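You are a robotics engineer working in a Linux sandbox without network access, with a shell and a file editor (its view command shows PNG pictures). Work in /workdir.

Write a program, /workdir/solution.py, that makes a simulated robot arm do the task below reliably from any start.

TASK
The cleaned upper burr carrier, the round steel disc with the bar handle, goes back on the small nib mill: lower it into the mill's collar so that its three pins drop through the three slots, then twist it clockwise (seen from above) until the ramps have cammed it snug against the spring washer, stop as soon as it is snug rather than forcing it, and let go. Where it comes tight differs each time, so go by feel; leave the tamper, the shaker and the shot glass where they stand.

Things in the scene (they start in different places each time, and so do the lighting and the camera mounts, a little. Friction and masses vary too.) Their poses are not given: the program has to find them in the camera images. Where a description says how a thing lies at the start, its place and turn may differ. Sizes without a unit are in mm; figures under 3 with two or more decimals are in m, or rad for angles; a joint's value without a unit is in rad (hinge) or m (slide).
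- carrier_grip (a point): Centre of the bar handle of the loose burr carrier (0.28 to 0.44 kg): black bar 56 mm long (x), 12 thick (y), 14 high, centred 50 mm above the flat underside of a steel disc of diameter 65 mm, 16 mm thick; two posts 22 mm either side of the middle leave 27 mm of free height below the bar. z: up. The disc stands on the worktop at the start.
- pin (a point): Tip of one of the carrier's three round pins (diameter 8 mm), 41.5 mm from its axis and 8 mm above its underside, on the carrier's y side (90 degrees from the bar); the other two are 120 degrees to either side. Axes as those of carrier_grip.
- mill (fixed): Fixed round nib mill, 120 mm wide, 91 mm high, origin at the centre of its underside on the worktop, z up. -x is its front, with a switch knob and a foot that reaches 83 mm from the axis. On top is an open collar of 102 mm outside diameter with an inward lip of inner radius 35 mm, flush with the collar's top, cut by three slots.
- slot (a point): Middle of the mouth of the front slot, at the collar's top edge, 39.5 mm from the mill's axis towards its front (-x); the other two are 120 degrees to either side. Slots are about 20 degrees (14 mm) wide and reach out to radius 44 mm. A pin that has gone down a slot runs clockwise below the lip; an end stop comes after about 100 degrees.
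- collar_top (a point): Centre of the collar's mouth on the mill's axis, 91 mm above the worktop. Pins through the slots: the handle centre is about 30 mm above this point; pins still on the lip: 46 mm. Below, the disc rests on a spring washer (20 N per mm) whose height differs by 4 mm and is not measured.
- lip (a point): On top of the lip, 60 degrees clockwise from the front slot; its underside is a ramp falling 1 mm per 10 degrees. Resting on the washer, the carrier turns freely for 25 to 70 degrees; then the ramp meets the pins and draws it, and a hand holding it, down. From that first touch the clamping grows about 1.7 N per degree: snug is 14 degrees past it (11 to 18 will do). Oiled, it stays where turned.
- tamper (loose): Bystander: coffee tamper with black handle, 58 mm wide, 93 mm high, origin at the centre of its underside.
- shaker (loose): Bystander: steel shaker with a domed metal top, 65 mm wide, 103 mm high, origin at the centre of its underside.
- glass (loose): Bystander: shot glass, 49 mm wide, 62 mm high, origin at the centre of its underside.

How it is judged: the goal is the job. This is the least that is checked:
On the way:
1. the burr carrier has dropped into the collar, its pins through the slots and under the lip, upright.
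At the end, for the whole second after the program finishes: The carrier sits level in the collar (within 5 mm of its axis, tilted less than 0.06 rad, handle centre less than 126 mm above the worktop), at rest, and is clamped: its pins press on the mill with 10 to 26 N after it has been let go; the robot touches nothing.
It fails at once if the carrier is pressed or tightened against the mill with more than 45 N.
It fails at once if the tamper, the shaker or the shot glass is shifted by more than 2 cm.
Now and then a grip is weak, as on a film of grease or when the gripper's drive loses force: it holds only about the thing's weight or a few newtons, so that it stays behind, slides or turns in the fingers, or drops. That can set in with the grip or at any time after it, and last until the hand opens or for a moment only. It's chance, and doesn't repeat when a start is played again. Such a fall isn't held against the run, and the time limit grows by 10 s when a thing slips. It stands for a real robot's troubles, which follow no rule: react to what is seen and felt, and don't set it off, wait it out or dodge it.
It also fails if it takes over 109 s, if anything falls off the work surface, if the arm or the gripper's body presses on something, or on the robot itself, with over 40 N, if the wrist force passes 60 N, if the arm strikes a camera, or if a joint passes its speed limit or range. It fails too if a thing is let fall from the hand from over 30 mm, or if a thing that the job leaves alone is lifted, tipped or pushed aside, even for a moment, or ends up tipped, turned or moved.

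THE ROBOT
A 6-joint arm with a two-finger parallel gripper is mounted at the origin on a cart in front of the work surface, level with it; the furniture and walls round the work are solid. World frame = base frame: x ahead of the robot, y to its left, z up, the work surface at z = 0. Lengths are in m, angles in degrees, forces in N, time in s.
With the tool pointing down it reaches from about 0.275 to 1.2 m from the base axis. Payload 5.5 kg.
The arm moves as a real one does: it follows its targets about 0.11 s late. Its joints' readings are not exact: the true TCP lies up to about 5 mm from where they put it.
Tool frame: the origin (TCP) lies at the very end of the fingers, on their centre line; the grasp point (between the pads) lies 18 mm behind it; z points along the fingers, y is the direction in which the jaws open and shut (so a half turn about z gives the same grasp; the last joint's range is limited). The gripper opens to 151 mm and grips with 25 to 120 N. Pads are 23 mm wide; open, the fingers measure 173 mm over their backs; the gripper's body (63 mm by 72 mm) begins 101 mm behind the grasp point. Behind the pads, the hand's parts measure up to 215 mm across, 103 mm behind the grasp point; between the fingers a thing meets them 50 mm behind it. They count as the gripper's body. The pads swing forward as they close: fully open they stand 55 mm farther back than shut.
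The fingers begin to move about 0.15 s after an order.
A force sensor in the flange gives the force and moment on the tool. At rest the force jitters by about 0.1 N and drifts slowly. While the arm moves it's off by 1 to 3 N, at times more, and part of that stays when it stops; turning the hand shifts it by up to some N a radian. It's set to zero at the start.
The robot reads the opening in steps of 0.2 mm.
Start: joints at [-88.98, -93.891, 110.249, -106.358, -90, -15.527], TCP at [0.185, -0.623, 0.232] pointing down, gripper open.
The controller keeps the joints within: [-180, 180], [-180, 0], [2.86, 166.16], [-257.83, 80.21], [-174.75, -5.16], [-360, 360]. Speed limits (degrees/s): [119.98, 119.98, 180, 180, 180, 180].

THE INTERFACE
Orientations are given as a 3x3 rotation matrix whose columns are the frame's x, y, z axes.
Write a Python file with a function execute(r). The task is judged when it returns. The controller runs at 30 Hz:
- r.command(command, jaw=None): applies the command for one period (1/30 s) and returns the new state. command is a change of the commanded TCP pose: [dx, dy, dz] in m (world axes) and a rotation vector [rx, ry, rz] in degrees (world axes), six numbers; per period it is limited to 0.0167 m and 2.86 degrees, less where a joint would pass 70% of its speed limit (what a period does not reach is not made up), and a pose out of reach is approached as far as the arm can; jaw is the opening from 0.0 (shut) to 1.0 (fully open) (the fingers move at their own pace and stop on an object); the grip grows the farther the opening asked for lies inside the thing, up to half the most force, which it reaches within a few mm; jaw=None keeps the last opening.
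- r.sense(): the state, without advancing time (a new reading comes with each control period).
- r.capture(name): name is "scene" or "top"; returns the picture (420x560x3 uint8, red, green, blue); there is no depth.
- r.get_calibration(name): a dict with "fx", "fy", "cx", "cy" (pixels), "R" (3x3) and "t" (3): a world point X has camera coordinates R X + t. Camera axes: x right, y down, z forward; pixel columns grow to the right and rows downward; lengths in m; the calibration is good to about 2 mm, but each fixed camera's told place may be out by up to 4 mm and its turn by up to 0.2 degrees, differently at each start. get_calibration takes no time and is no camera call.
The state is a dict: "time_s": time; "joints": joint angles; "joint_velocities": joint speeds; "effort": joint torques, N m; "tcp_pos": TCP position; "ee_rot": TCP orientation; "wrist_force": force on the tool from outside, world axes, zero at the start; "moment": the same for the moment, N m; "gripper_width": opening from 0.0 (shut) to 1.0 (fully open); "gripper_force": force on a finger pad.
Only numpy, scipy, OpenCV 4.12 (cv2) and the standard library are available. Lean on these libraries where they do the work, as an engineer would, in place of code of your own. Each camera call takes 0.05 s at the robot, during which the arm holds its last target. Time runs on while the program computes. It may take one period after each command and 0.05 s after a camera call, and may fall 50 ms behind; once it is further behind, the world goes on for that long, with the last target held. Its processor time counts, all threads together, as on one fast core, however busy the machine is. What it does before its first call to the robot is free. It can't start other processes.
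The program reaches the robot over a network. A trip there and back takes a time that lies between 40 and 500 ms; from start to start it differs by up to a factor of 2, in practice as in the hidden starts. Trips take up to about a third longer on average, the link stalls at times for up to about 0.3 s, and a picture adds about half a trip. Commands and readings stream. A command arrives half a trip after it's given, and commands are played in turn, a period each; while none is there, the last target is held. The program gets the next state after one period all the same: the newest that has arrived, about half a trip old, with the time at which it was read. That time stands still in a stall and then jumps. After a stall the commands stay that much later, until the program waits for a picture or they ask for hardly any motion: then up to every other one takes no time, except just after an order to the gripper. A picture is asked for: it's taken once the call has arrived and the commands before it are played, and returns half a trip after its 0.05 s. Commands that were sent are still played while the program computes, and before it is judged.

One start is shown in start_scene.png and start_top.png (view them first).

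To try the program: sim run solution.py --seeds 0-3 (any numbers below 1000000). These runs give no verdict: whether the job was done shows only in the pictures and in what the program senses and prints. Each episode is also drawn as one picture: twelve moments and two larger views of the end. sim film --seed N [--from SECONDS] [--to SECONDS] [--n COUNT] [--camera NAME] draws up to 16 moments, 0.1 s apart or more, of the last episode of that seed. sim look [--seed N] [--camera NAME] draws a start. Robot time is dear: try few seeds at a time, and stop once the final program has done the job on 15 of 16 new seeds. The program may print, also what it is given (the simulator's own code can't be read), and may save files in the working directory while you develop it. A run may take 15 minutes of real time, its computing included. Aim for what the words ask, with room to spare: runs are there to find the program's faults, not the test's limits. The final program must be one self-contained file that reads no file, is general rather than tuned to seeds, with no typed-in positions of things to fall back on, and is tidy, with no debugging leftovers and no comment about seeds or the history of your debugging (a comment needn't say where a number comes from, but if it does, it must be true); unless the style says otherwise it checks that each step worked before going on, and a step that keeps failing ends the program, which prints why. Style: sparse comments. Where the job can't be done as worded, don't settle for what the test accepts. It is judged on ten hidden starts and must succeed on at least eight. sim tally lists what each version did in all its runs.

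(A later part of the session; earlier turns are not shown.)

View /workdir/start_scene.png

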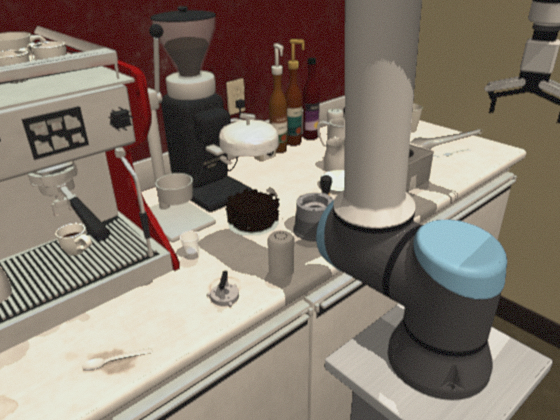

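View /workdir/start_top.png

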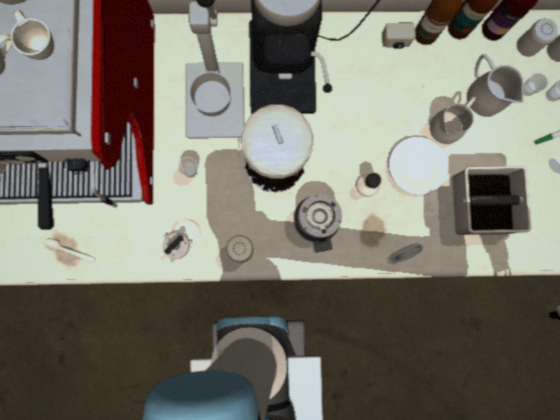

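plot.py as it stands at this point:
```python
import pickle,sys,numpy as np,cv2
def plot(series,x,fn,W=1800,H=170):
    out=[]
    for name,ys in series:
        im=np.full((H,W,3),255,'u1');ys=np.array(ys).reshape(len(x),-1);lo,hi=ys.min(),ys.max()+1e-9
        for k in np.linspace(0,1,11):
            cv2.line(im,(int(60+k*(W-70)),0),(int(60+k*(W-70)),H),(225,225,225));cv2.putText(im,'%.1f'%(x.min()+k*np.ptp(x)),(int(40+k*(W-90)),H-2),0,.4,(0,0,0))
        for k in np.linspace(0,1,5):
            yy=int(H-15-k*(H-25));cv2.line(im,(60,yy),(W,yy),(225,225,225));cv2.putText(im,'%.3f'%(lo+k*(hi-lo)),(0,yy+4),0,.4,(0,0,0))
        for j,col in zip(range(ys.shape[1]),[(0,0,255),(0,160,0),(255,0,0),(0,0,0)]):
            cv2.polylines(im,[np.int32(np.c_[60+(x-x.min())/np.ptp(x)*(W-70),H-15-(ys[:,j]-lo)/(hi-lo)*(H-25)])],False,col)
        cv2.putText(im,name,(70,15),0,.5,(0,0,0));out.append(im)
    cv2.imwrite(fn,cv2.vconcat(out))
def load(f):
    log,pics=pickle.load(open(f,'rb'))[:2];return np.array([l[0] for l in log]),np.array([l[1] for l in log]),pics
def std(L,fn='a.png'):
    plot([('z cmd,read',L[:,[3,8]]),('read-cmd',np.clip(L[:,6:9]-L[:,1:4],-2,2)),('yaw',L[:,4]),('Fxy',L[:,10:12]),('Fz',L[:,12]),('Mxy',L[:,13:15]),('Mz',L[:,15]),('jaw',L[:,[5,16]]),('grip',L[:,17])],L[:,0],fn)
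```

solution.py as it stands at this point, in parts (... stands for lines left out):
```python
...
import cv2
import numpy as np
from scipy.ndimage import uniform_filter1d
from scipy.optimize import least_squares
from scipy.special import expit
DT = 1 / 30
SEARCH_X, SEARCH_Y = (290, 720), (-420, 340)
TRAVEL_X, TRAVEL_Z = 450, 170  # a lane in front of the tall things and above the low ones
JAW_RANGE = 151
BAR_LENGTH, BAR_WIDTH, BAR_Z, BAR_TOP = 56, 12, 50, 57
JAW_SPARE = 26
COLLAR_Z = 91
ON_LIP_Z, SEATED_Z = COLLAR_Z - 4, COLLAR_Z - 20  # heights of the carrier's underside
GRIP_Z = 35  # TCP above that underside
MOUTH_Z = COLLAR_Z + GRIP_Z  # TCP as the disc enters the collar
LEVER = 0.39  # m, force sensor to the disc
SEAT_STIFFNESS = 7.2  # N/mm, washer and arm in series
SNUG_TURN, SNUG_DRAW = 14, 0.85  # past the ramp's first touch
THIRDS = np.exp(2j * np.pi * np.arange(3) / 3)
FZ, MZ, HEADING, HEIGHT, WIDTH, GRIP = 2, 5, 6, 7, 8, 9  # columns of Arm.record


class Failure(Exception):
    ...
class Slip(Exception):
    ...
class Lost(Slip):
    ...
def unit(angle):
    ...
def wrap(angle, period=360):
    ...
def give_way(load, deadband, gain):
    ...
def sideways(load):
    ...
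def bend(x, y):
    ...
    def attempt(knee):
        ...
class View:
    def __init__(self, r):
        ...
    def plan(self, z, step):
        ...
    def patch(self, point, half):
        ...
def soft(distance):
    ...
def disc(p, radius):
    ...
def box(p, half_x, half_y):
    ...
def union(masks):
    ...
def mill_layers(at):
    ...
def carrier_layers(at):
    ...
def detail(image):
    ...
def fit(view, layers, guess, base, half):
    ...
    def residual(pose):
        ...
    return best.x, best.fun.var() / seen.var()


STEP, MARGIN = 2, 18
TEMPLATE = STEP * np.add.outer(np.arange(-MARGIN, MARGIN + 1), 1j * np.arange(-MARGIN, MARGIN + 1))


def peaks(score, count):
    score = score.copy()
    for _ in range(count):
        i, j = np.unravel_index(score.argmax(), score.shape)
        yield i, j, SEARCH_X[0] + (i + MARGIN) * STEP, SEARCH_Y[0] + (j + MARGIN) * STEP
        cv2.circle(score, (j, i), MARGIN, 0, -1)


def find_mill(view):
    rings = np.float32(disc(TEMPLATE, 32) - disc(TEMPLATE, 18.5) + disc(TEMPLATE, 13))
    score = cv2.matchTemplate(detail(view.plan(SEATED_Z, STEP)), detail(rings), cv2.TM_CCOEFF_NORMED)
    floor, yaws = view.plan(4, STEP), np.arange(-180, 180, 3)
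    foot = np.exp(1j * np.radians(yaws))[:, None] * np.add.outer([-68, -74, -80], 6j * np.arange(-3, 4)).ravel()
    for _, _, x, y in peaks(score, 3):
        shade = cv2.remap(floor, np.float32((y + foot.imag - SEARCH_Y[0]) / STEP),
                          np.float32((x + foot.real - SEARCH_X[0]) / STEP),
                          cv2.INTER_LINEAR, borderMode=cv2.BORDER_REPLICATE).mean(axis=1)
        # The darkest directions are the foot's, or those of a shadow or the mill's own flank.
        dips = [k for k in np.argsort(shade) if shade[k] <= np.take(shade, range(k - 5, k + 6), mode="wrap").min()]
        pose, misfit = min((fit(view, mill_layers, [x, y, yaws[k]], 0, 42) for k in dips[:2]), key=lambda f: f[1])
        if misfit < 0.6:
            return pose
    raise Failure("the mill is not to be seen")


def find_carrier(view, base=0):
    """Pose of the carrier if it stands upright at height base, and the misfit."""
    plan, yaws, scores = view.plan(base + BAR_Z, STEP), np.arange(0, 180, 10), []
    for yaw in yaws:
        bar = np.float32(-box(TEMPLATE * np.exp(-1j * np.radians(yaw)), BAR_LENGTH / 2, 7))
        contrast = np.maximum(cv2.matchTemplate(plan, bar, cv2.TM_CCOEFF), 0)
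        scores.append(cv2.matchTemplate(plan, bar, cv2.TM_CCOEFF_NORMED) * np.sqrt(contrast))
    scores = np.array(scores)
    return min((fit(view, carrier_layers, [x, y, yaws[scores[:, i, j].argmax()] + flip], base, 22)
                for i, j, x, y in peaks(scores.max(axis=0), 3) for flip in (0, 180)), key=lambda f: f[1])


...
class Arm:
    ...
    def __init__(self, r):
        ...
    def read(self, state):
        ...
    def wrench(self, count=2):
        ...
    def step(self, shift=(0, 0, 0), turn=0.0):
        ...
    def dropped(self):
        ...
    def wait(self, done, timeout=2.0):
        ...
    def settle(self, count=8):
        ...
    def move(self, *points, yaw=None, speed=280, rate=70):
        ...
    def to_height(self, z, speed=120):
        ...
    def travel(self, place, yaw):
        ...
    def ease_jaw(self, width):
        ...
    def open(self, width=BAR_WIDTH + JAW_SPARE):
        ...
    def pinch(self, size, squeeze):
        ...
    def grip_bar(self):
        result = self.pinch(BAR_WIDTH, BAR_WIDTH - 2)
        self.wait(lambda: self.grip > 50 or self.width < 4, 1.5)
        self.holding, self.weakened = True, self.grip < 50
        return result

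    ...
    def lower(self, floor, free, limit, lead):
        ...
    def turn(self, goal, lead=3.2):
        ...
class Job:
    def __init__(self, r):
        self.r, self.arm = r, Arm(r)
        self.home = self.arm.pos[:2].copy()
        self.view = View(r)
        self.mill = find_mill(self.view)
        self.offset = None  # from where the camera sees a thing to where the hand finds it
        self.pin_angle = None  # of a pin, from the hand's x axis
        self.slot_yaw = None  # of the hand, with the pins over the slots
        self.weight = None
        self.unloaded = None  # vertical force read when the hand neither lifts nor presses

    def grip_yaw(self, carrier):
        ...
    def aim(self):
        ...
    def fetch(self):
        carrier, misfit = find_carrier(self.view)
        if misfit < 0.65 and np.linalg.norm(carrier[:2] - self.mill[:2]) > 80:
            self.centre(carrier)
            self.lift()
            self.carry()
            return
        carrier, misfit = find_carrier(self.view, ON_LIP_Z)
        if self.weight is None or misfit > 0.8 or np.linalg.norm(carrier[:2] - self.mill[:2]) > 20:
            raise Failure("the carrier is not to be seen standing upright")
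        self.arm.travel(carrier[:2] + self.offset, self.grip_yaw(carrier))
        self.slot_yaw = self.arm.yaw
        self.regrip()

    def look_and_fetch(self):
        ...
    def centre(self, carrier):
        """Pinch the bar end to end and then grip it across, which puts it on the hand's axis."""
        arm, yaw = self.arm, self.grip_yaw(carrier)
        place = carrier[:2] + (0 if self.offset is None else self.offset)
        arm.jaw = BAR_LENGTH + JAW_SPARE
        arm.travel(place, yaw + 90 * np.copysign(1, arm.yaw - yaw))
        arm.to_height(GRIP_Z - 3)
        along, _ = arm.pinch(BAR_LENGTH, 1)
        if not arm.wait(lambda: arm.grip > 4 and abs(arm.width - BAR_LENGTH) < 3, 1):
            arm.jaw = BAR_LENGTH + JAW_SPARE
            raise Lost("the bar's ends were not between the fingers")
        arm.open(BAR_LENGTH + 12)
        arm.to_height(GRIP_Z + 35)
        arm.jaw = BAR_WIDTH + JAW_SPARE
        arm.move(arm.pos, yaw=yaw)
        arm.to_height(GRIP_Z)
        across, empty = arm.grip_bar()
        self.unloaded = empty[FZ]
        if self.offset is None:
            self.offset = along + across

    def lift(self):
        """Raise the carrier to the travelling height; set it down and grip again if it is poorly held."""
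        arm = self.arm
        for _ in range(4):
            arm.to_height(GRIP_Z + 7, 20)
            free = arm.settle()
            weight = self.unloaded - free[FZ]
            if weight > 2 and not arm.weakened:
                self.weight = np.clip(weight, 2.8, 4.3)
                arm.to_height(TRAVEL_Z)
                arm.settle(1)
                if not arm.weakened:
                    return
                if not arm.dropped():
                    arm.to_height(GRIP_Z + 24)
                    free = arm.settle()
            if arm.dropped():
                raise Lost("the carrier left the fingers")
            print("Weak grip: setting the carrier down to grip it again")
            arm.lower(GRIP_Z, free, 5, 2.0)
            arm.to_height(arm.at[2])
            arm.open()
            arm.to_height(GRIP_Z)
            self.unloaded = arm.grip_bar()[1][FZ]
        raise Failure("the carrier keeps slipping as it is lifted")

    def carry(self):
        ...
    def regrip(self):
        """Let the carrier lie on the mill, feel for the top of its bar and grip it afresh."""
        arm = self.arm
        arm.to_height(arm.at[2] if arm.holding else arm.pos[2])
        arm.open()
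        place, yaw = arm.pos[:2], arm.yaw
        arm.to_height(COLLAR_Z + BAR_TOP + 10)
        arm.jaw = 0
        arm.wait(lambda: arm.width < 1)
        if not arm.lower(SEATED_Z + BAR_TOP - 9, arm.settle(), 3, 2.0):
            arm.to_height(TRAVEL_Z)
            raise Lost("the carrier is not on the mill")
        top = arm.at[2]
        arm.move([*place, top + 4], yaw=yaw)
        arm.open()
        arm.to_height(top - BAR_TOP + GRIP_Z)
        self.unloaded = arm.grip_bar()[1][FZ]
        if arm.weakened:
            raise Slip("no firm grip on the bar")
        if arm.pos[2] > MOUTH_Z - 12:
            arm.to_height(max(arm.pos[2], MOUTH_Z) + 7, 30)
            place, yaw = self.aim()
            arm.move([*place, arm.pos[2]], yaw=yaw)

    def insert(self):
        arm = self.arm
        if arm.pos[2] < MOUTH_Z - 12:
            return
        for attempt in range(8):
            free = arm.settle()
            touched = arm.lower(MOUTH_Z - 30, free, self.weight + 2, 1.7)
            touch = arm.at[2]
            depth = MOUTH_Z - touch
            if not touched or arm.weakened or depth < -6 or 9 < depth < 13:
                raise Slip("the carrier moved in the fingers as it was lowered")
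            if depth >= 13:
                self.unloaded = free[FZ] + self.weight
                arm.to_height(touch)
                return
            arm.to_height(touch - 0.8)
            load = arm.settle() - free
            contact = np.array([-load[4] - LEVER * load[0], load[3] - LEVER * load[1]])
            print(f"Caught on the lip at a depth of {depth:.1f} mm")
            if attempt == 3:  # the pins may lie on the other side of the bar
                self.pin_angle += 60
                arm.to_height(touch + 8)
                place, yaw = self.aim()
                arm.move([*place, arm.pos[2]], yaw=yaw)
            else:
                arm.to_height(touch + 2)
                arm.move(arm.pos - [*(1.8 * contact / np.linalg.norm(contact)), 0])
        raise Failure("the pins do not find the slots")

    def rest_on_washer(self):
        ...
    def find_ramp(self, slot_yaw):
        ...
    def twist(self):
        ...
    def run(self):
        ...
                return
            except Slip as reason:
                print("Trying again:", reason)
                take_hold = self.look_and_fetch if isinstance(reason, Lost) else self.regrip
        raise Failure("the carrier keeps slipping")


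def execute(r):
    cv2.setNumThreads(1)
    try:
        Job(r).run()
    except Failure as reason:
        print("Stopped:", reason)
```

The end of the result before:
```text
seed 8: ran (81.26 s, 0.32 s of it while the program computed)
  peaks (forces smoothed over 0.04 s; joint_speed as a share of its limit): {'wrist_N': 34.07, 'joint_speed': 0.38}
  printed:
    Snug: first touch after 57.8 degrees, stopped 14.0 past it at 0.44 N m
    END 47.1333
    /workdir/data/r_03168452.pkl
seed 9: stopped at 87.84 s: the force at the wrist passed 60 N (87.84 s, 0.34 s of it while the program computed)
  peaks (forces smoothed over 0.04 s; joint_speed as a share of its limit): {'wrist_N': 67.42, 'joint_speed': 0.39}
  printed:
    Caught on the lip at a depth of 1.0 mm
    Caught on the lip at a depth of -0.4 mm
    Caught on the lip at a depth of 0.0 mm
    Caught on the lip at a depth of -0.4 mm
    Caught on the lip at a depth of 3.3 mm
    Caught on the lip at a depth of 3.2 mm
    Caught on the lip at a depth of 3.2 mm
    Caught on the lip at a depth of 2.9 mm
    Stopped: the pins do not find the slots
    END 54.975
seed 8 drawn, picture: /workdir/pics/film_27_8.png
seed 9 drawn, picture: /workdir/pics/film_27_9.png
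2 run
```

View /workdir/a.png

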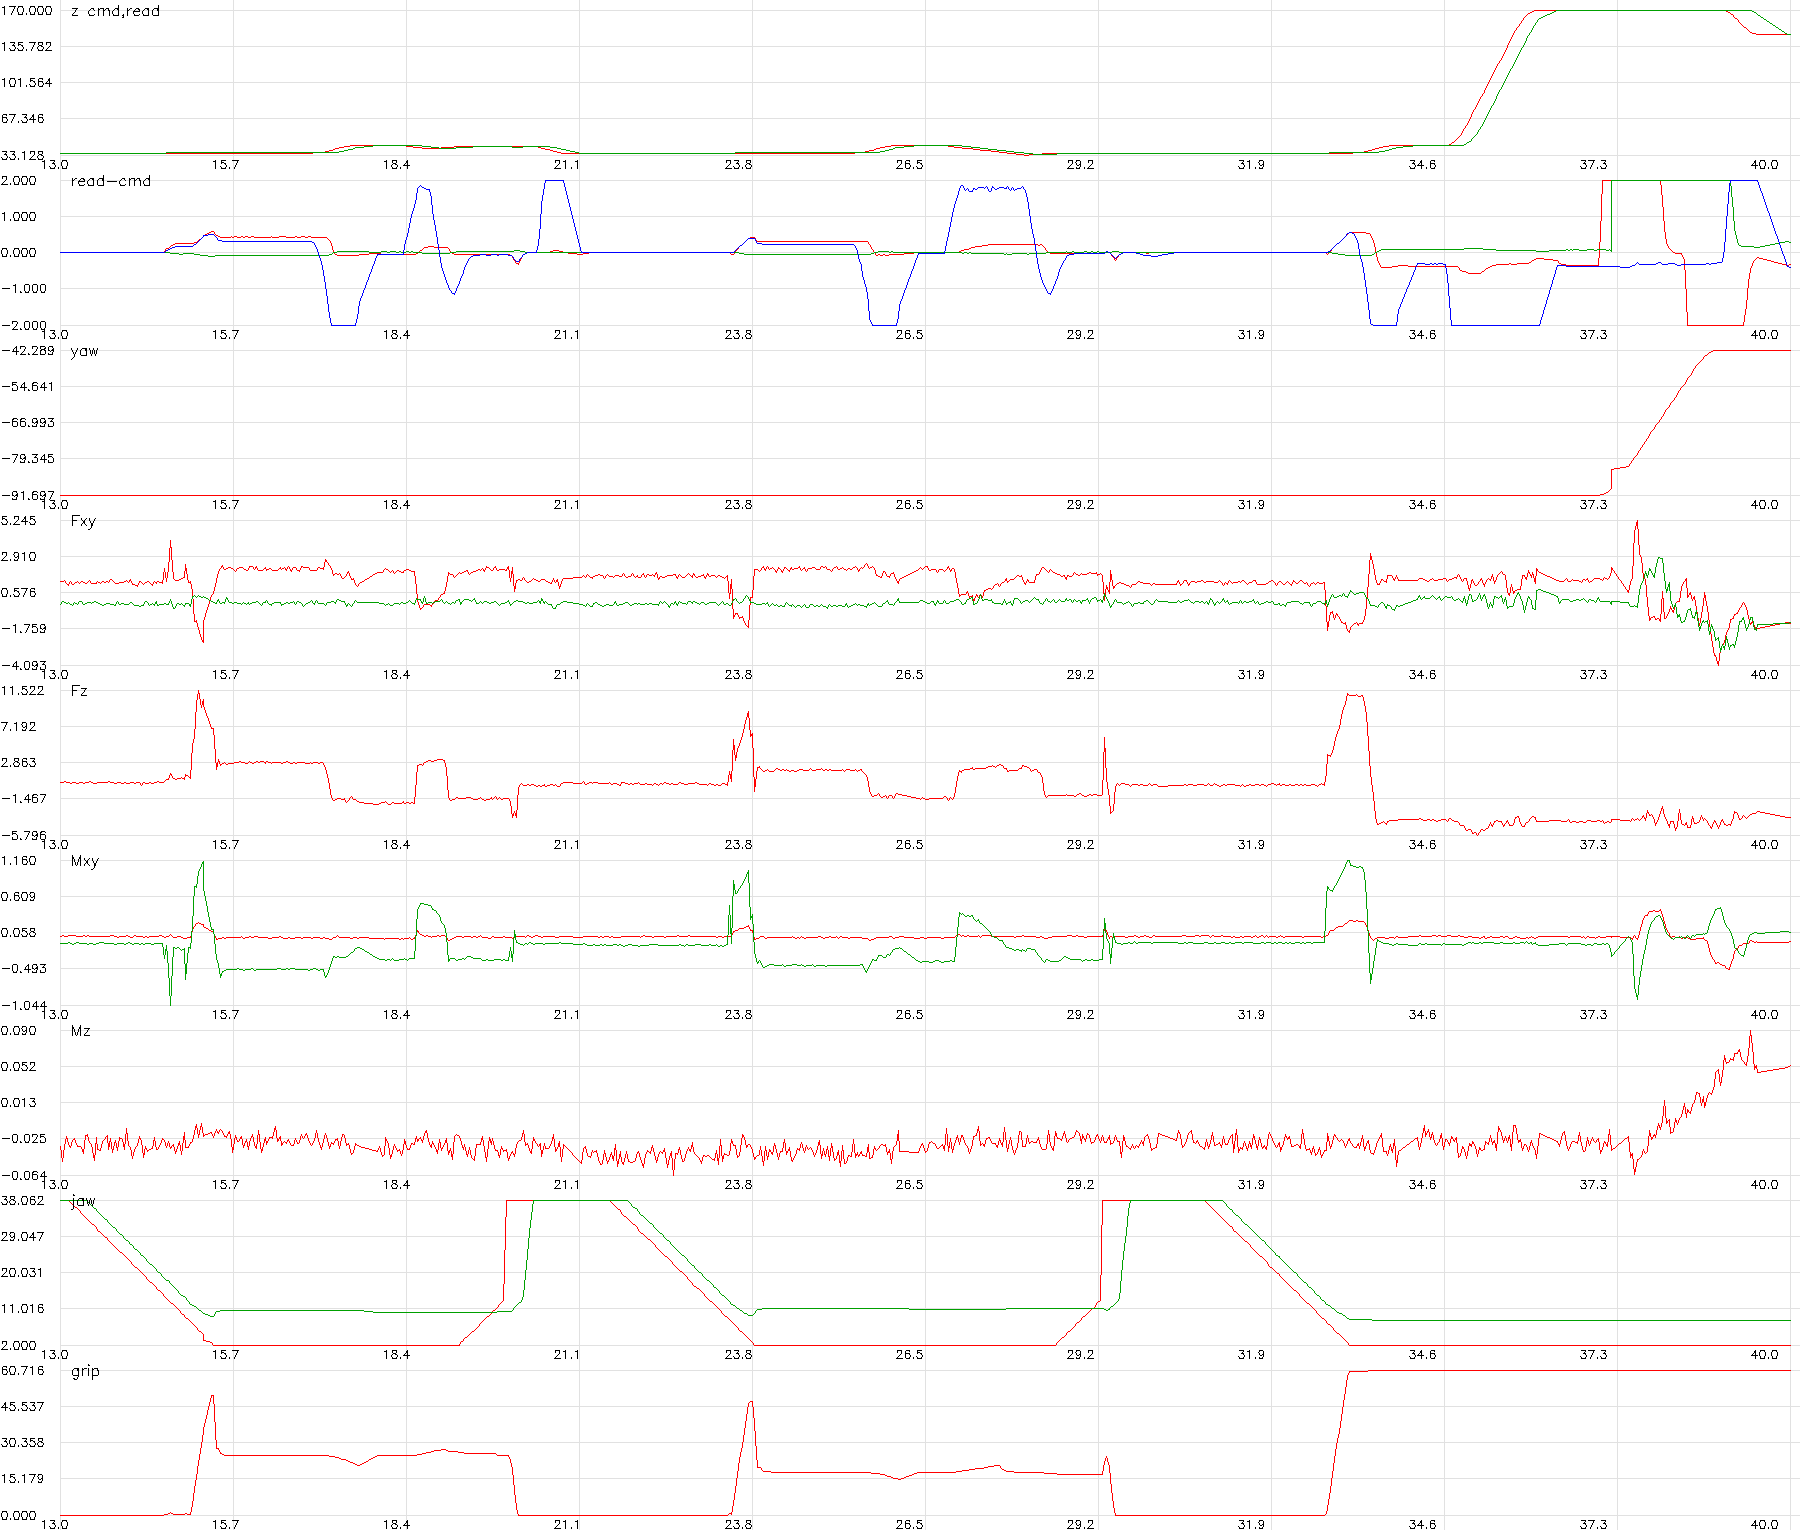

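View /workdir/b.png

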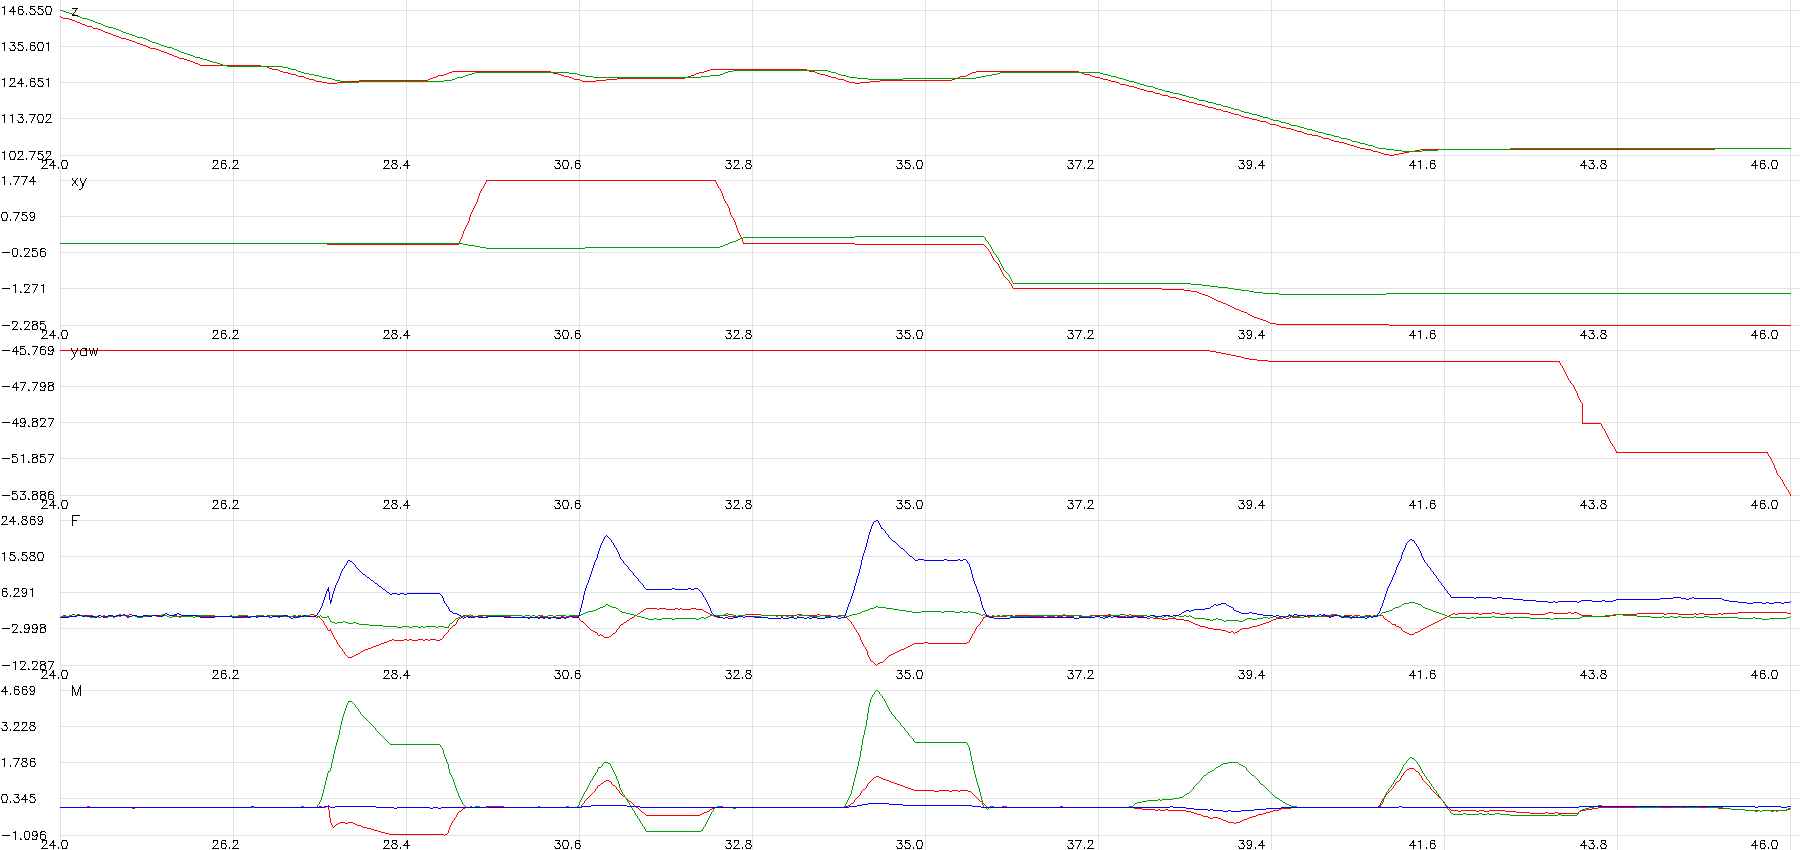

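```bash
cd /workdir; cat > an.py <<'E'
from plot import *
import glob
np.set_printoptions(precision=3,suppress=True,linewidth=200)
T,L,p=load('data/r_03168452.pkl')
for tag in('press','free'):
  Q=L[T==tag];z=Q[:5].mean(0);F=Q[:,12]-z[12]
  print(tag,np.array([np.polyval(np.polyfit(F[(abs(F-a)<2.5)&(F>.7)],Q[(abs(F-a)<2.5)&(F>.7),8],1),a) for a in (1,3,6,10,14,18,22,26,30,32)]))
for f in glob.glob('data/r_*'):
  T,L,p=load(f)
  for tag in ('press','free'):
    Q=L[T==tag]
    if len(Q)<20: continue
    W=Q[:,10:16]-Q[:5,10:16].mean(0)
    A=np.r_[np.c_[W[:,3],W[:,2],0*W[:,2]],np.c_[-W[:,4],0*W[:,2],W[:,2]]];b=np.r_[W[:,1],W[:,0]];c=np.linalg.lstsq(A,b,rcond=None)[0]
    print(f,tag,'L',1/c[0],c[1:]/c[0],np.std(A@c-b))
  Q=L[(T=='run')&(L[:,17]>40)&(L[:,3]<135)&(L[:,3]>106)&(L[:,1]>400)]
  Q=Q[np.hypot(*(Q[:,1:3]-L[T=='run'][-1,1:3]).T)<8]
  if len(Q)>20:
    W=Q[:,10:16]-Q[:5,10:16].mean(0);k=np.hypot(W[:,3],W[:,4])>.5
    if k.sum()>5: print(W[k][::6])
E
python3 an.py
```

```text
press [125.758 125.707 125.631 125.52  125.413 125.3   125.177 125.011 124.763 124.627]
free [126.696 126.56  126.358 126.092 125.83  125.569 125.312 125.044 124.775 124.641]
data/r_02573947.pkl press L 0.3844191170077875 [-0.005  0.01 ] 0.12209242143713814
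[[ 0.484  0.712  0.866  0.223 -0.461  0.005]
 [ 1.194  1.32   1.359  0.506 -0.738 -0.007]
 [ 1.364  1.7    1.5    0.717 -0.741 -0.03 ]
 [ 1.457  2.464  1.759  1.082 -0.774 -0.091]
 [ 1.453  2.712  1.057  1.1   -0.75  -0.094]
 [ 0.745  1.591  0.689  0.678 -0.626 -0.056]]
data/r_05222338.pkl press L 0.40286748258069033 [-0.002 -0.001] 0.12422648088608759
[[ -2.472  -0.419   5.151   0.013   0.972   0.037]
 [ -8.528  -1.835  11.16   -0.618   3.373   0.036]
 [ -9.883  -1.963  12.101  -0.715   3.958   0.037]
 [ -6.27   -3.054   5.452  -1.061   2.515  -0.004]
 [ -6.254  -2.89    5.7    -1.081   2.523  -0.02 ]
 [ -6.239  -2.721   5.661  -1.078   2.529  -0.016]
 [ -4.994  -2.92    3.445  -1.1     2.082  -0.014]
 [ -1.75    0.531   4.551   0.16    0.495   0.038]
 [ -4.997   1.811  16.084   0.854   1.617   0.057]
 [ -4.199   1.975  17.405   0.824   1.305   0.074]
 [  1.756  -0.781   6.614  -0.319  -0.946  -0.008]
 [  1.614  -0.783   6.779  -0.317  -0.941  -0.003]
 [  1.712  -0.815   6.647  -0.317  -0.933  -0.009]
 [  1.53   -0.514   5.641  -0.241  -0.892  -0.007]
 [ -5.839   0.784  12.313   0.525   2.138   0.083]
 [-12.63    2.264  24.481   1.213   4.682   0.157]
 [ -7.011   0.866  14.12    0.66    2.589   0.08 ]
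 [ -7.208   0.994  14.139   0.663   2.596   0.077]
 [ -7.062   0.965  14.061   0.665   2.594   0.081]
 [ -7.233   0.903  14.257   0.656   2.592   0.083]
 [ -2.256   0.216   5.053   0.257   0.714   0.037]
 [ -2.637  -0.807   1.601  -0.302   1.082  -0.089]
 [ -3.545  -0.774   2.625  -0.423   1.594  -0.141]
 [ -4.098  -1.164   2.022  -0.617   1.819  -0.151]
 [ -3.196  -0.793   0.409  -0.455   1.481  -0.137]
 [ -1.983  -0.473   0.031  -0.227   0.856  -0.071]]
data/r_03168452.pkl press L 0.46644259323014003 [0.005 0.004] 0.16795652875828387
data/r_03168452.pkl free L 0.5079927808658834 [0.001 0.004] 0.14348134229978643
[[ 1.266  0.371  2.094  0.229 -0.545 -0.001]
 [ 2.939  1.491  4.371  0.606 -1.133 -0.003]
 [ 3.886  1.279  1.249  0.559 -1.623 -0.006]
 [ 3.511  0.917  1.184  0.426 -1.524 -0.004]
 [ 3.328  0.731  1.367  0.379 -1.449 -0.017]
 [ 2.797  0.738  1.145  0.295 -1.136  0.004]
 [ 1.919  0.606  0.986  0.272 -0.768  0.007]
 [ 1.886  1.131  1.359  0.388 -0.961  0.004]
 [ 2.189  0.352  1.915  0.202 -1.069 -0.024]
 [ 2.815 -0.343  1.586 -0.028 -1.19  -0.071]
 [ 3.042 -0.443  1.077 -0.113 -1.295 -0.086]
 [ 2.461  0.086  0.569  0.016 -1.043 -0.052]
 [ 1.567  0.546  0.136  0.12  -0.682 -0.014]]
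data/r_02117413.pkl press L 0.393349943433945 [0.001 0.004] 0.12440136276953051
[[ 1.258 -0.468  0.444 -0.026 -0.563 -0.007]
 [ 1.207 -0.952  0.628 -0.027 -0.776  0.01 ]
 [ 1.237 -0.692  0.966 -0.047 -0.686  0.009]
 [ 0.806 -0.336  0.775 -0.041 -0.525  0.018]
 [ 0.965 -0.383  1.494 -0.056 -0.709  0.02 ]
 [ 1.431 -0.579  2.364 -0.095 -0.823 -0.081]
 [ 2.059 -0.658  1.888 -0.096 -1.092 -0.172]
 [ 1.65  -0.479  0.859 -0.09  -0.87  -0.061]]
data/r_02968894.pkl press L 0.3928393722582264 [ 0.001 -0.   ] 0.12553167487048308
[[-1.227 -0.752  1.471 -0.333  0.396 -0.01 ]
 [-2.24  -1.561  1.953 -0.722  1.026 -0.05 ]
 [-3.688 -1.713  2.996 -0.834  1.48  -0.095]
 [-4.027 -1.57   1.46  -0.897  1.701 -0.113]
 [-2.751 -1.761  0.617 -0.824  1.224 -0.039]
 [-1.498 -1.361  0.49  -0.645  0.679  0.01 ]]
data/r_05661840.pkl press L 0.3787422459921272 [0.    0.001] 0.1252799638739863
[[ 1.339  0.25   2.043  0.22  -0.558 -0.012]
 [ 1.317  0.108  1.811  0.212 -0.52   0.003]
 [ 1.043  0.079  1.773  0.21  -0.524 -0.004]
 [ 1.353  0.205  2.125  0.224 -0.558 -0.005]
 [ 3.677  0.799  4.491  0.522 -1.29  -0.013]
 [ 4.637  1.055  1.192  0.665 -1.935 -0.005]
 [ 3.791  1.062  1.12   0.624 -1.781 -0.007]
 [ 3.766  0.56   1.049  0.52  -1.52  -0.019]
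 [ 3.347  0.882  2.116  0.42  -1.299  0.02 ]
 [ 3.407  0.385  1.964  0.172 -1.416  0.04 ]
 [ 3.527 -0.364  2.22   0.031 -1.491 -0.031]
 [ 3.916 -0.125  1.916 -0.074 -1.641 -0.116]
 [ 3.619 -0.521  1.091 -0.044 -1.561 -0.051]
 [ 3.323 -0.181  0.573 -0.027 -1.378 -0.007]
 [ 2.417 -0.384  0.127 -0.028 -0.967  0.002]
 [-1.958 -0.283  7.977  0.036  0.786  0.001]
 [-4.401 -0.231 17.815  0.056  1.856  0.008]
 [-3.622 -0.091 15.544  0.097  1.434 -0.002]
 [ 1.448  0.001  4.753  0.083 -0.553  0.003]
 [ 1.468  0.009  4.856  0.087 -0.569 -0.008]
 [ 1.221 -0.281  4.662  0.077 -0.562  0.001]
 [ 1.065 -0.165  4.818  0.08  -0.51   0.006]
 [ 3.419 -3.707  2.879 -0.222 -0.893  0.04 ]
 [ 4.547 -3.818  0.842 -0.258 -1.393  0.083]
 [ 4.64  -3.542 -0.282 -0.113 -1.54   0.131]
 [ 5.43  -3.908 -2.164 -0.066 -1.759  0.2  ]
 [ 5.356 -3.69  -1.904 -0.052 -1.75   0.197]
 [ 5.473 -3.763 -2.124 -0.068 -1.748  0.204]
 [ 5.157 -3.826 -1.488 -0.093 -1.658  0.195]
 [ 4.885 -4.318 -1.33  -0.165 -1.554  0.234]
 [ 4.557 -4.8   -0.321 -0.227 -1.466  0.255]
 [ 4.487 -4.324  0.118 -0.252 -1.475  0.28 ]
 [ 5.248 -4.754  0.141 -0.336 -1.595  0.331]
 [ 5.488 -4.967  0.182 -0.378 -1.752  0.36 ]
 [ 6.136 -5.006  0.051 -0.371 -1.867  0.436]
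 [ 5.722 -4.718  0.681 -0.281 -1.887  0.429]
 [ 5.746 -4.68   0.511 -0.241 -1.86   0.436]
 [ 5.651 -4.708  0.385 -0.229 -1.866  0.435]
 [ 5.711 -4.846  0.478 -0.244 -1.854  0.428]
 [ 5.676 -4.75   0.543 -0.238 -1.869  0.437]
 [ 5.563 -4.608  0.52  -0.236 -1.853  0.433]]
```

```bash
cd /workdir; python3 - <<'E'
s=open('solution.py').read()
def rep(a,b):
    global s
    assert s.count(a)==1,a
    s=s.replace(a,b)
rep("LEVER = 0.39 ","LEVER = 0.425 ")
rep('''        result = self.pinch(BAR_WIDTH, BAR_WIDTH - 2)
        self.wait(lambda: self.grip > 50 or self.width < 4, 1.5)
        self.holding, self.weakened = True, self.grip < 50
        return result
''','''        """Like pinch, but ends in a firm grip."""
        found, empty = self.pinch(BAR_WIDTH, BAR_WIDTH - 2)
        for _ in range(6):
            self.settle(1)
            if self.width < 4:
                raise Lost("the fingers closed on nothing")
            if self.grip > 50:
                self.holding = True
                return found, empty
            print("Weak grip: closing the fingers again")
            self.open(BAR_WIDTH + 6)
            self.ease_jaw(2)
        raise Failure("the grip stays weak")
''')
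rep('''        if arm.weakened:
            raise Slip("no firm grip on the bar")
''','')
rep('''        place = carrier[:2] + (0 if self.offset is None else self.offset)
        arm.jaw = BAR_LENGTH + JAW_SPARE
''','''        place = carrier[:2] + self.offset
        wide = arm.jaw = BAR_LENGTH + (JAW_SPARE if self.weight is None else 16)
''')
rep('''            arm.jaw = BAR_LENGTH + JAW_SPARE
            raise''','''            arm.jaw = wide
            raise''')
rep('''        if self.offset is None:
            self.offset = along + across
''','''        self.offset += along + across
''')
rep("self.offset = None  #","self.offset = np.zeros(2)  #")
rep('''            arm.open()
            arm.to_height(GRIP_Z)
''','''            arm.open(BAR_WIDTH + 10)
            arm.to_height(GRIP_Z)
''')
rep("        for attempt in range(8):\n","        on_pins = []\n        for _ in range(10):\n")
a=s.index("            contact = np.array([-load[4]");b=s.index('        raise Failure("the pins do not find')
s=s[:a]+'''            contact = 1000 * LEVER * (sideways(load) - load[:2]) / max(load[FZ], 3)
            print(f"Caught on the lip {depth:.1f} mm down, at {contact.round()} mm from the axis")
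            if depth > 1.3:
                on_pins.append(arm.pos[:2])
            if len(on_pins) == 3:  # the disc goes in but the pins never do: they lie the other way round
                self.pin_angle += 60
                arm.to_height(touch + 8)
                arm.move([*on_pins[0], arm.pos[2]], yaw=self.aim()[1])
                on_pins.clear()
            else:
                arm.to_height(touch + 2)
                arm.move(arm.pos - [*(2.4 * contact / max(np.linalg.norm(contact), 30)), 0])
'''+s[b:]
open('solution.py','w').write(s)
h=open('harness.py').read()
h=h[:h.index("def press")]+'''def execute(r):
    S=Spy(r);c=r.get_calibration('top');n='/workdir/data/r_%08.0f.pkl'%(abs(c['t'][0])*1e8)
    inject(S,n)
    try:
        _exec(S);print('END',r.sense()['time_s'],n)
    except Exception: print(traceback.format_exc())
    finally: pickle.dump((S.log,S.pics,c),open(n,'wb'))
def inject(S,n): pass
'''
open('harness.py','w').write(h)
E
cat > t4.py <<'E'
import glob,pickle,time,numpy as np,solution as S
class R:
    def __init__(s,p,c): s.p=p;s.c=c
    def capture(s,n): return s.p
    def get_calibration(s,n): return s.c
fit=S.fit;log=[]
def spy(*a):
    o=fit(*a);log.append(o);return o
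S.fit=spy
items=[(f,d['top'][0],d['top_cal']) for f in sorted(glob.glob('data/g_*')) for d in [pickle.load(open(f,'rb'))]]
have={f[-12:] for f,_,_ in items}
for f in glob.glob('data/r_*'):
    l,p,c=pickle.load(open(f,'rb'))
    if f[-12:] not in have: items.append((f,p[0],c))
    if len(p)>1:
        v=S.View(R(p[-1],c));print('in mill',S.find_mill(S.View(R(p[0],c))).round(1),S.find_carrier(v),S.find_carrier(v,S.ON_LIP_Z))
for f,p,c in items:
    v=S.View(R(p,c));log.clear();m=S.find_mill(v);a=[round(float(x[1]),2) for x in log];log.clear();k=S.find_carrier(v)
    print(f[-12:-4],m.round(0),a,k[0].round(0),[round(float(x[1]),2) for x in log])
E
OMP_NUM_THREADS=1 python3 t4.py
```

```text
in mill [ 526.  -222.2  -15.8] (array([ 535.98353164, -232.84616097,  244.61730777]), np.float64(0.6716258805414741)) (array([ 524.49357588, -220.32498446,   69.99850267]), np.float64(0.6522586511607393))
in mill [ 504.8 -222.3  -12.3] (array([ 586.82835021, -105.19375857,  141.07550821]), np.float64(0.7608443387861609)) (array([570.29058188, -97.32168592, 136.59688337]), np.float64(0.7802915534892174))
in mill [446.3 165.5  -7.1] (array([450.46315205, 176.85525171,  36.31951976]), np.float64(0.49535422355120984)) (array([443.52612377, 162.37523489,  36.27986637]), np.float64(0.5138699501839477))
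02117413 [533. 140. -23.] [0.41, 0.5] [ 441. -149.  317.] [0.51, 0.43, 0.89, 0.89, 0.78, 0.77]
02573947 [471. 106. -28.] [0.25, 0.33] [ 446. -224.  108.] [0.12, 0.17, 0.88, 0.89, 0.83, 0.82]
02587604 [ 524. -237.   16.] [0.22, 0.28] [473. 225. 329.] [0.33, 0.24, 0.81, 0.81, 0.83, 0.83]
02825258 [ 466. -227.    5.] [0.18, 0.34] [484. 115. 149.] [0.18, 0.27, 0.89, 0.9, 0.74, 0.74]
02968894 [ 505. -222.  -12.] [0.23, 0.39] [519.  75. 268.] [0.16, 0.08, 0.85, 0.85, 0.87, 0.88]
02991230 [467. 104. -24.] [0.07, 0.25] [ 389. -173.  352.] [0.21, 0.14, 0.76, 0.77, 0.72, 0.73]
03168452 [505. 163.  16.] [0.24, 0.4] [ 406. -267.  264.] [0.13, 0.09, 0.83, 0.83, 0.82, 0.82]
03416983 [ 503. -255.   25.] [0.37, 0.47] [552. 100. 340.] [0.25, 0.15, 0.89, 0.9, 0.72, 0.72]
03895571 [515. 101. -27.] [0.44, 0.57] [ 528. -205.  125.] [0.26, 0.3, 0.88, 0.88, 0.85, 0.84]
04339820 [450. 184. -21.] [0.21, 0.39] [ 499. -280.  322.] [0.4, 0.35, 0.73, 0.72, 0.9, 0.9]
05222338 [ 526. -222.  -16.] [0.2, 0.38] [466. 201. 324.] [0.29, 0.16, 0.86, 0.87, 0.79, 0.79]
05661840 [446. 165.  -7.] [0.25, 0.35] [ 437. -181.  107.] [0.19, 0.26, 0.84, 0.85, 0.84, 0.84]
```

```bash
cd /workdir; python3 - <<'E'
s=open('solution.py').read()
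def rep(a,b):
    global s
    assert s.count(a)==1,a
    s=s.replace(a,b)
rep('''def find_carrier(view, base=0):
    """Pose of the carrier if it stands upright at height base, and the misfit."""''','''def find_carrier(view, base=0, near=None):
    """Pose of the carrier if it stands upright at height base (near a given place), and the misfit."""''')
rep('''    scores = np.array(scores)
''','''    scores = np.array(scores)
    if near is not None:
        x, y = position(*np.indices(scores.shape[1:]))
        scores *= np.hypot(x - near[0], y - near[1]) < 15
''')
rep("peaks(scores.max(axis=0), 3) for flip","peaks(scores.max(axis=0), 3 if near is None else 1)\n                for flip")
rep('''def peaks(''','''def position(i, j):
    return SEARCH_X[0] + (i + MARGIN) * STEP, SEARCH_Y[0] + (j + MARGIN) * STEP


def peaks(''')
rep("yield i, j, SEARCH_X[0] + (i + MARGIN) * STEP, SEARCH_Y[0] + (j + MARGIN) * STEP","yield i, j, *position(i, j)")
rep("dips[:2]","dips[:3]");rep("if misfit < 0.6:","if misfit < 0.72:")
rep("find_carrier(self.view, ON_LIP_Z)","find_carrier(self.view, (ON_LIP_Z + SEATED_Z) / 2, self.mill)")
rep("misfit > 0.8 or np.linalg.norm(carrier[:2] - self.mill[:2]) > 20:","misfit > 0.8:")
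open('solution.py','w').write(s)
E
sed -i 's/S.find_carrier(v,S.ON_LIP_Z))/S.find_carrier(v,79,m0),S.find_carrier(S.View(R(p[0],c)),79,m0)[1])/; s/v=S.View(R(p\[-1\],c));/m0=S.find_mill(S.View(R(p[0],c)));&/' t4.py; OMP_NUM_THREADS=1 python3 t4.py | head -5
cat > inj.py <<'E'
def inject(S,n):
    global find_carrier
    k=n[-12:-4];st={'n':0};cmd=S.command
    def drop(cond):
        def command(c,jaw=None):
            if st['n']==0 and S.log and S.log[-1][1][17]>50 and cond(): st['n']=1;print('INJECT drop',S.pos)
            if 0<st['n']<16: st['n']+=1;jaw=16/151
            return cmd(c,jaw)
        S.command=command
    def shift(d):
        old=Job.aim
        def aim(self):
            p,y=old(self);return p+d,y
        Job.aim=aim
    if k=='04339820':   # wrong flip
        old=find_carrier
        def find_carrier(*a):
            p,m=old(*a);return p+[0,0,180],m
    if k=='02825258':   # drop onto the lip
        shift(np.array([4.,3.]));drop(lambda:S.pos[2]<131 and S.pos[2]>100 and abs(S.pos[1]+227)<20)
    if k=='02991230':   # drop on lift, fake weak at the ramp
        drop(lambda:46<S.pos[2]<60);c2=S.command
        def command(c,jaw=None):
            q=dict(c2(c,jaw))
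            if 'm' not in st and 99<S.pos[2]<112 and c[5]<-.1: st.setdefault('m0',q['moment'][2]);
            if 'm0' in st and 'm' not in st and q['moment'][2]-st['m0']>.25: st['m']=1;print('INJECT weak')
            if st.get('m')==1:
                q['gripper_force']=min(q['gripper_force'],22)
                if jaw>13/151: st['m']=2
            return q
        S.command=command
    if k=='03895571':   # drop into the mill, found by camera
        drop(lambda:S.pos[2]<128 and S.pos[2]>100 and abs(S.pos[1]-101)<20);old2=Job.regrip
        def regrip(self):
            Job.regrip=old2;raise Lost('INJECT')
        Job.regrip=regrip
E
cat solution.py harness.py > x.py; sim run x.py --seeds 9; cat solution.py harness.py inj.py > x.py; sim run x.py --seeds 3,4,10,11
```

```text
in mill [ 526.  -222.2  -15.8] (array([ 535.98353164, -232.84616097,  244.61730777]), np.float64(0.6716258805414741)) (array([ 525.47163263, -221.43530505,   69.22754299]), np.float64(0.6665333119050796)) 0.8760517832512975
in mill [ 504.8 -222.3  -12.3] (array([ 586.82835021, -105.19375857,  141.07550821]), np.float64(0.7608443387861609)) (array([ 503.61478356, -220.41770135,  245.95264635]), np.float64(0.5781178702671979)) 0.9103041584611745
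in mill [446.3 165.5  -7.1] (array([450.46315205, 176.85525171,  36.31951976]), np.float64(0.49535422355120984)) (array([444.12272838, 163.65139444,  36.26439843]), np.float64(0.5247612607553235)) 0.9289083850939065
02117413 [533. 140. -23.] [0.41, 0.5, 0.5] [ 441. -149.  317.] [0.51, 0.43, 0.89, 0.89, 0.78, 0.77]
02573947 [471. 106. -28.] [0.25, 0.33, 0.42] [ 446. -224.  108.] [0.12, 0.17, 0.88, 0.89, 0.83, 0.82]
seed 9: ran (58.95 s, 0.38 s of it while the program computed)
  peaks (forces smoothed over 0.04 s; joint_speed as a share of its limit): {'wrist_N': 21.4, 'joint_speed': 0.39}
  printed:
    Caught on the lip 1.2 mm down, at [-19.  -9.] mm from the axis
    Caught on the lip -0.3 mm down, at [41. 10.] mm from the axis
    Snug: first touch after 67.1 degrees, stopped 14.0 past it at 0.54 N m
    END 57.475 /workdir/data/r_02587604.pkl
seed 9 drawn, picture: /workdir/pics/film_28_9.png
1 run
seed 3: stopped at 67.24 s: the force at the wrist passed 60 N (67.24 s, 1.18 s of it while the program computed)
  peaks (forces smoothed over 0.04 s; joint_speed as a share of its limit): {'wrist_N': 60.13, 'joint_speed': 0.39}
  printed:
    INJECT drop [ 472.50533806 -223.86974974  130.74225295]
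    Trying again: the carrier moved in the fingers as it was lowered
    Trying again: the carrier is not on the mill
    Caught on the lip 5.1 mm down, at [11. 29.] mm from the axis
    Caught on the lip 4.8 mm down, at [12.  6.] mm from the axis
    Caught on the lip 5.3 mm down, at [19.  7.] mm from the axis
seed 4: ran (102.16 s, 0.68 s of it while the program computed)
  peaks (forces smoothed over 0.04 s; joint_speed as a share of its limit): {'wrist_N': 31.68, 'joint_speed': 0.46}
  printed:
    INJECT drop [ 389.4544996  -172.51473547   47.2892562 ]
    Trying again: the carrier left the fingers
    Weak grip: setting the carrier down to grip it again
    INJECT weak
    Trying again: the grip weakened
    Snug: first touch after 49.3 degrees, stopped 14.0 past it at 0.51 N m
    END 100.6833 /workdir/data/r_02991230.pkl
seed 10: ran (60.51 s, 0.34 s of it while the program computed)
  peaks (forces smoothed over 0.04 s; joint_speed as a share of its limit): {'wrist_N': 21.8, 'joint_speed': 0.38}
  printed:
    Weak grip: closing the fingers again
    Caught on the lip 3.3 mm down, at [  6. -18.] mm from the axis
    Caught on the lip 3.5 mm down, at [ -0. -12.] mm from the axis
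    Caught on the lip 3.5 mm down, at [-11.   2.] mm from the axis
    Snug: first touch after 53.6 degrees, stopped 14.0 past it at 0.46 N m
    END 59.0833 /workdir/data/r_04339820.pkl
seed 11: ran (103.95 s, 0.98 s of it while the program computed)
  peaks (forces smoothed over 0.04 s; joint_speed as a share of its limit): {'wrist_N': 22.9, 'joint_speed': 0.42}
  printed:
    Trying again: the carrier left the fingers
    INJECT drop [521.36486732  97.3342895  127.98800629]
    Trying again: the carrier moved in the fingers as it was lowered
    Trying again: INJECT
    Trying again: the grip weakened
    Trying again: the draw and the torque do not agree on the ramp
    Stopped: the carrier keeps slipping
    END 102.45 /workdir/data/r_03895571.pkl
seed 3 drawn, picture: /workdir/pics/film_32_3.png
seed 4 drawn, picture: /workdir/pics/film_32_4.png
seed 10 drawn, picture: /workdir/pics/film_32_10.png
seed 11 drawn, picture: /workdir/pics/film_32_11.png
4 run
```

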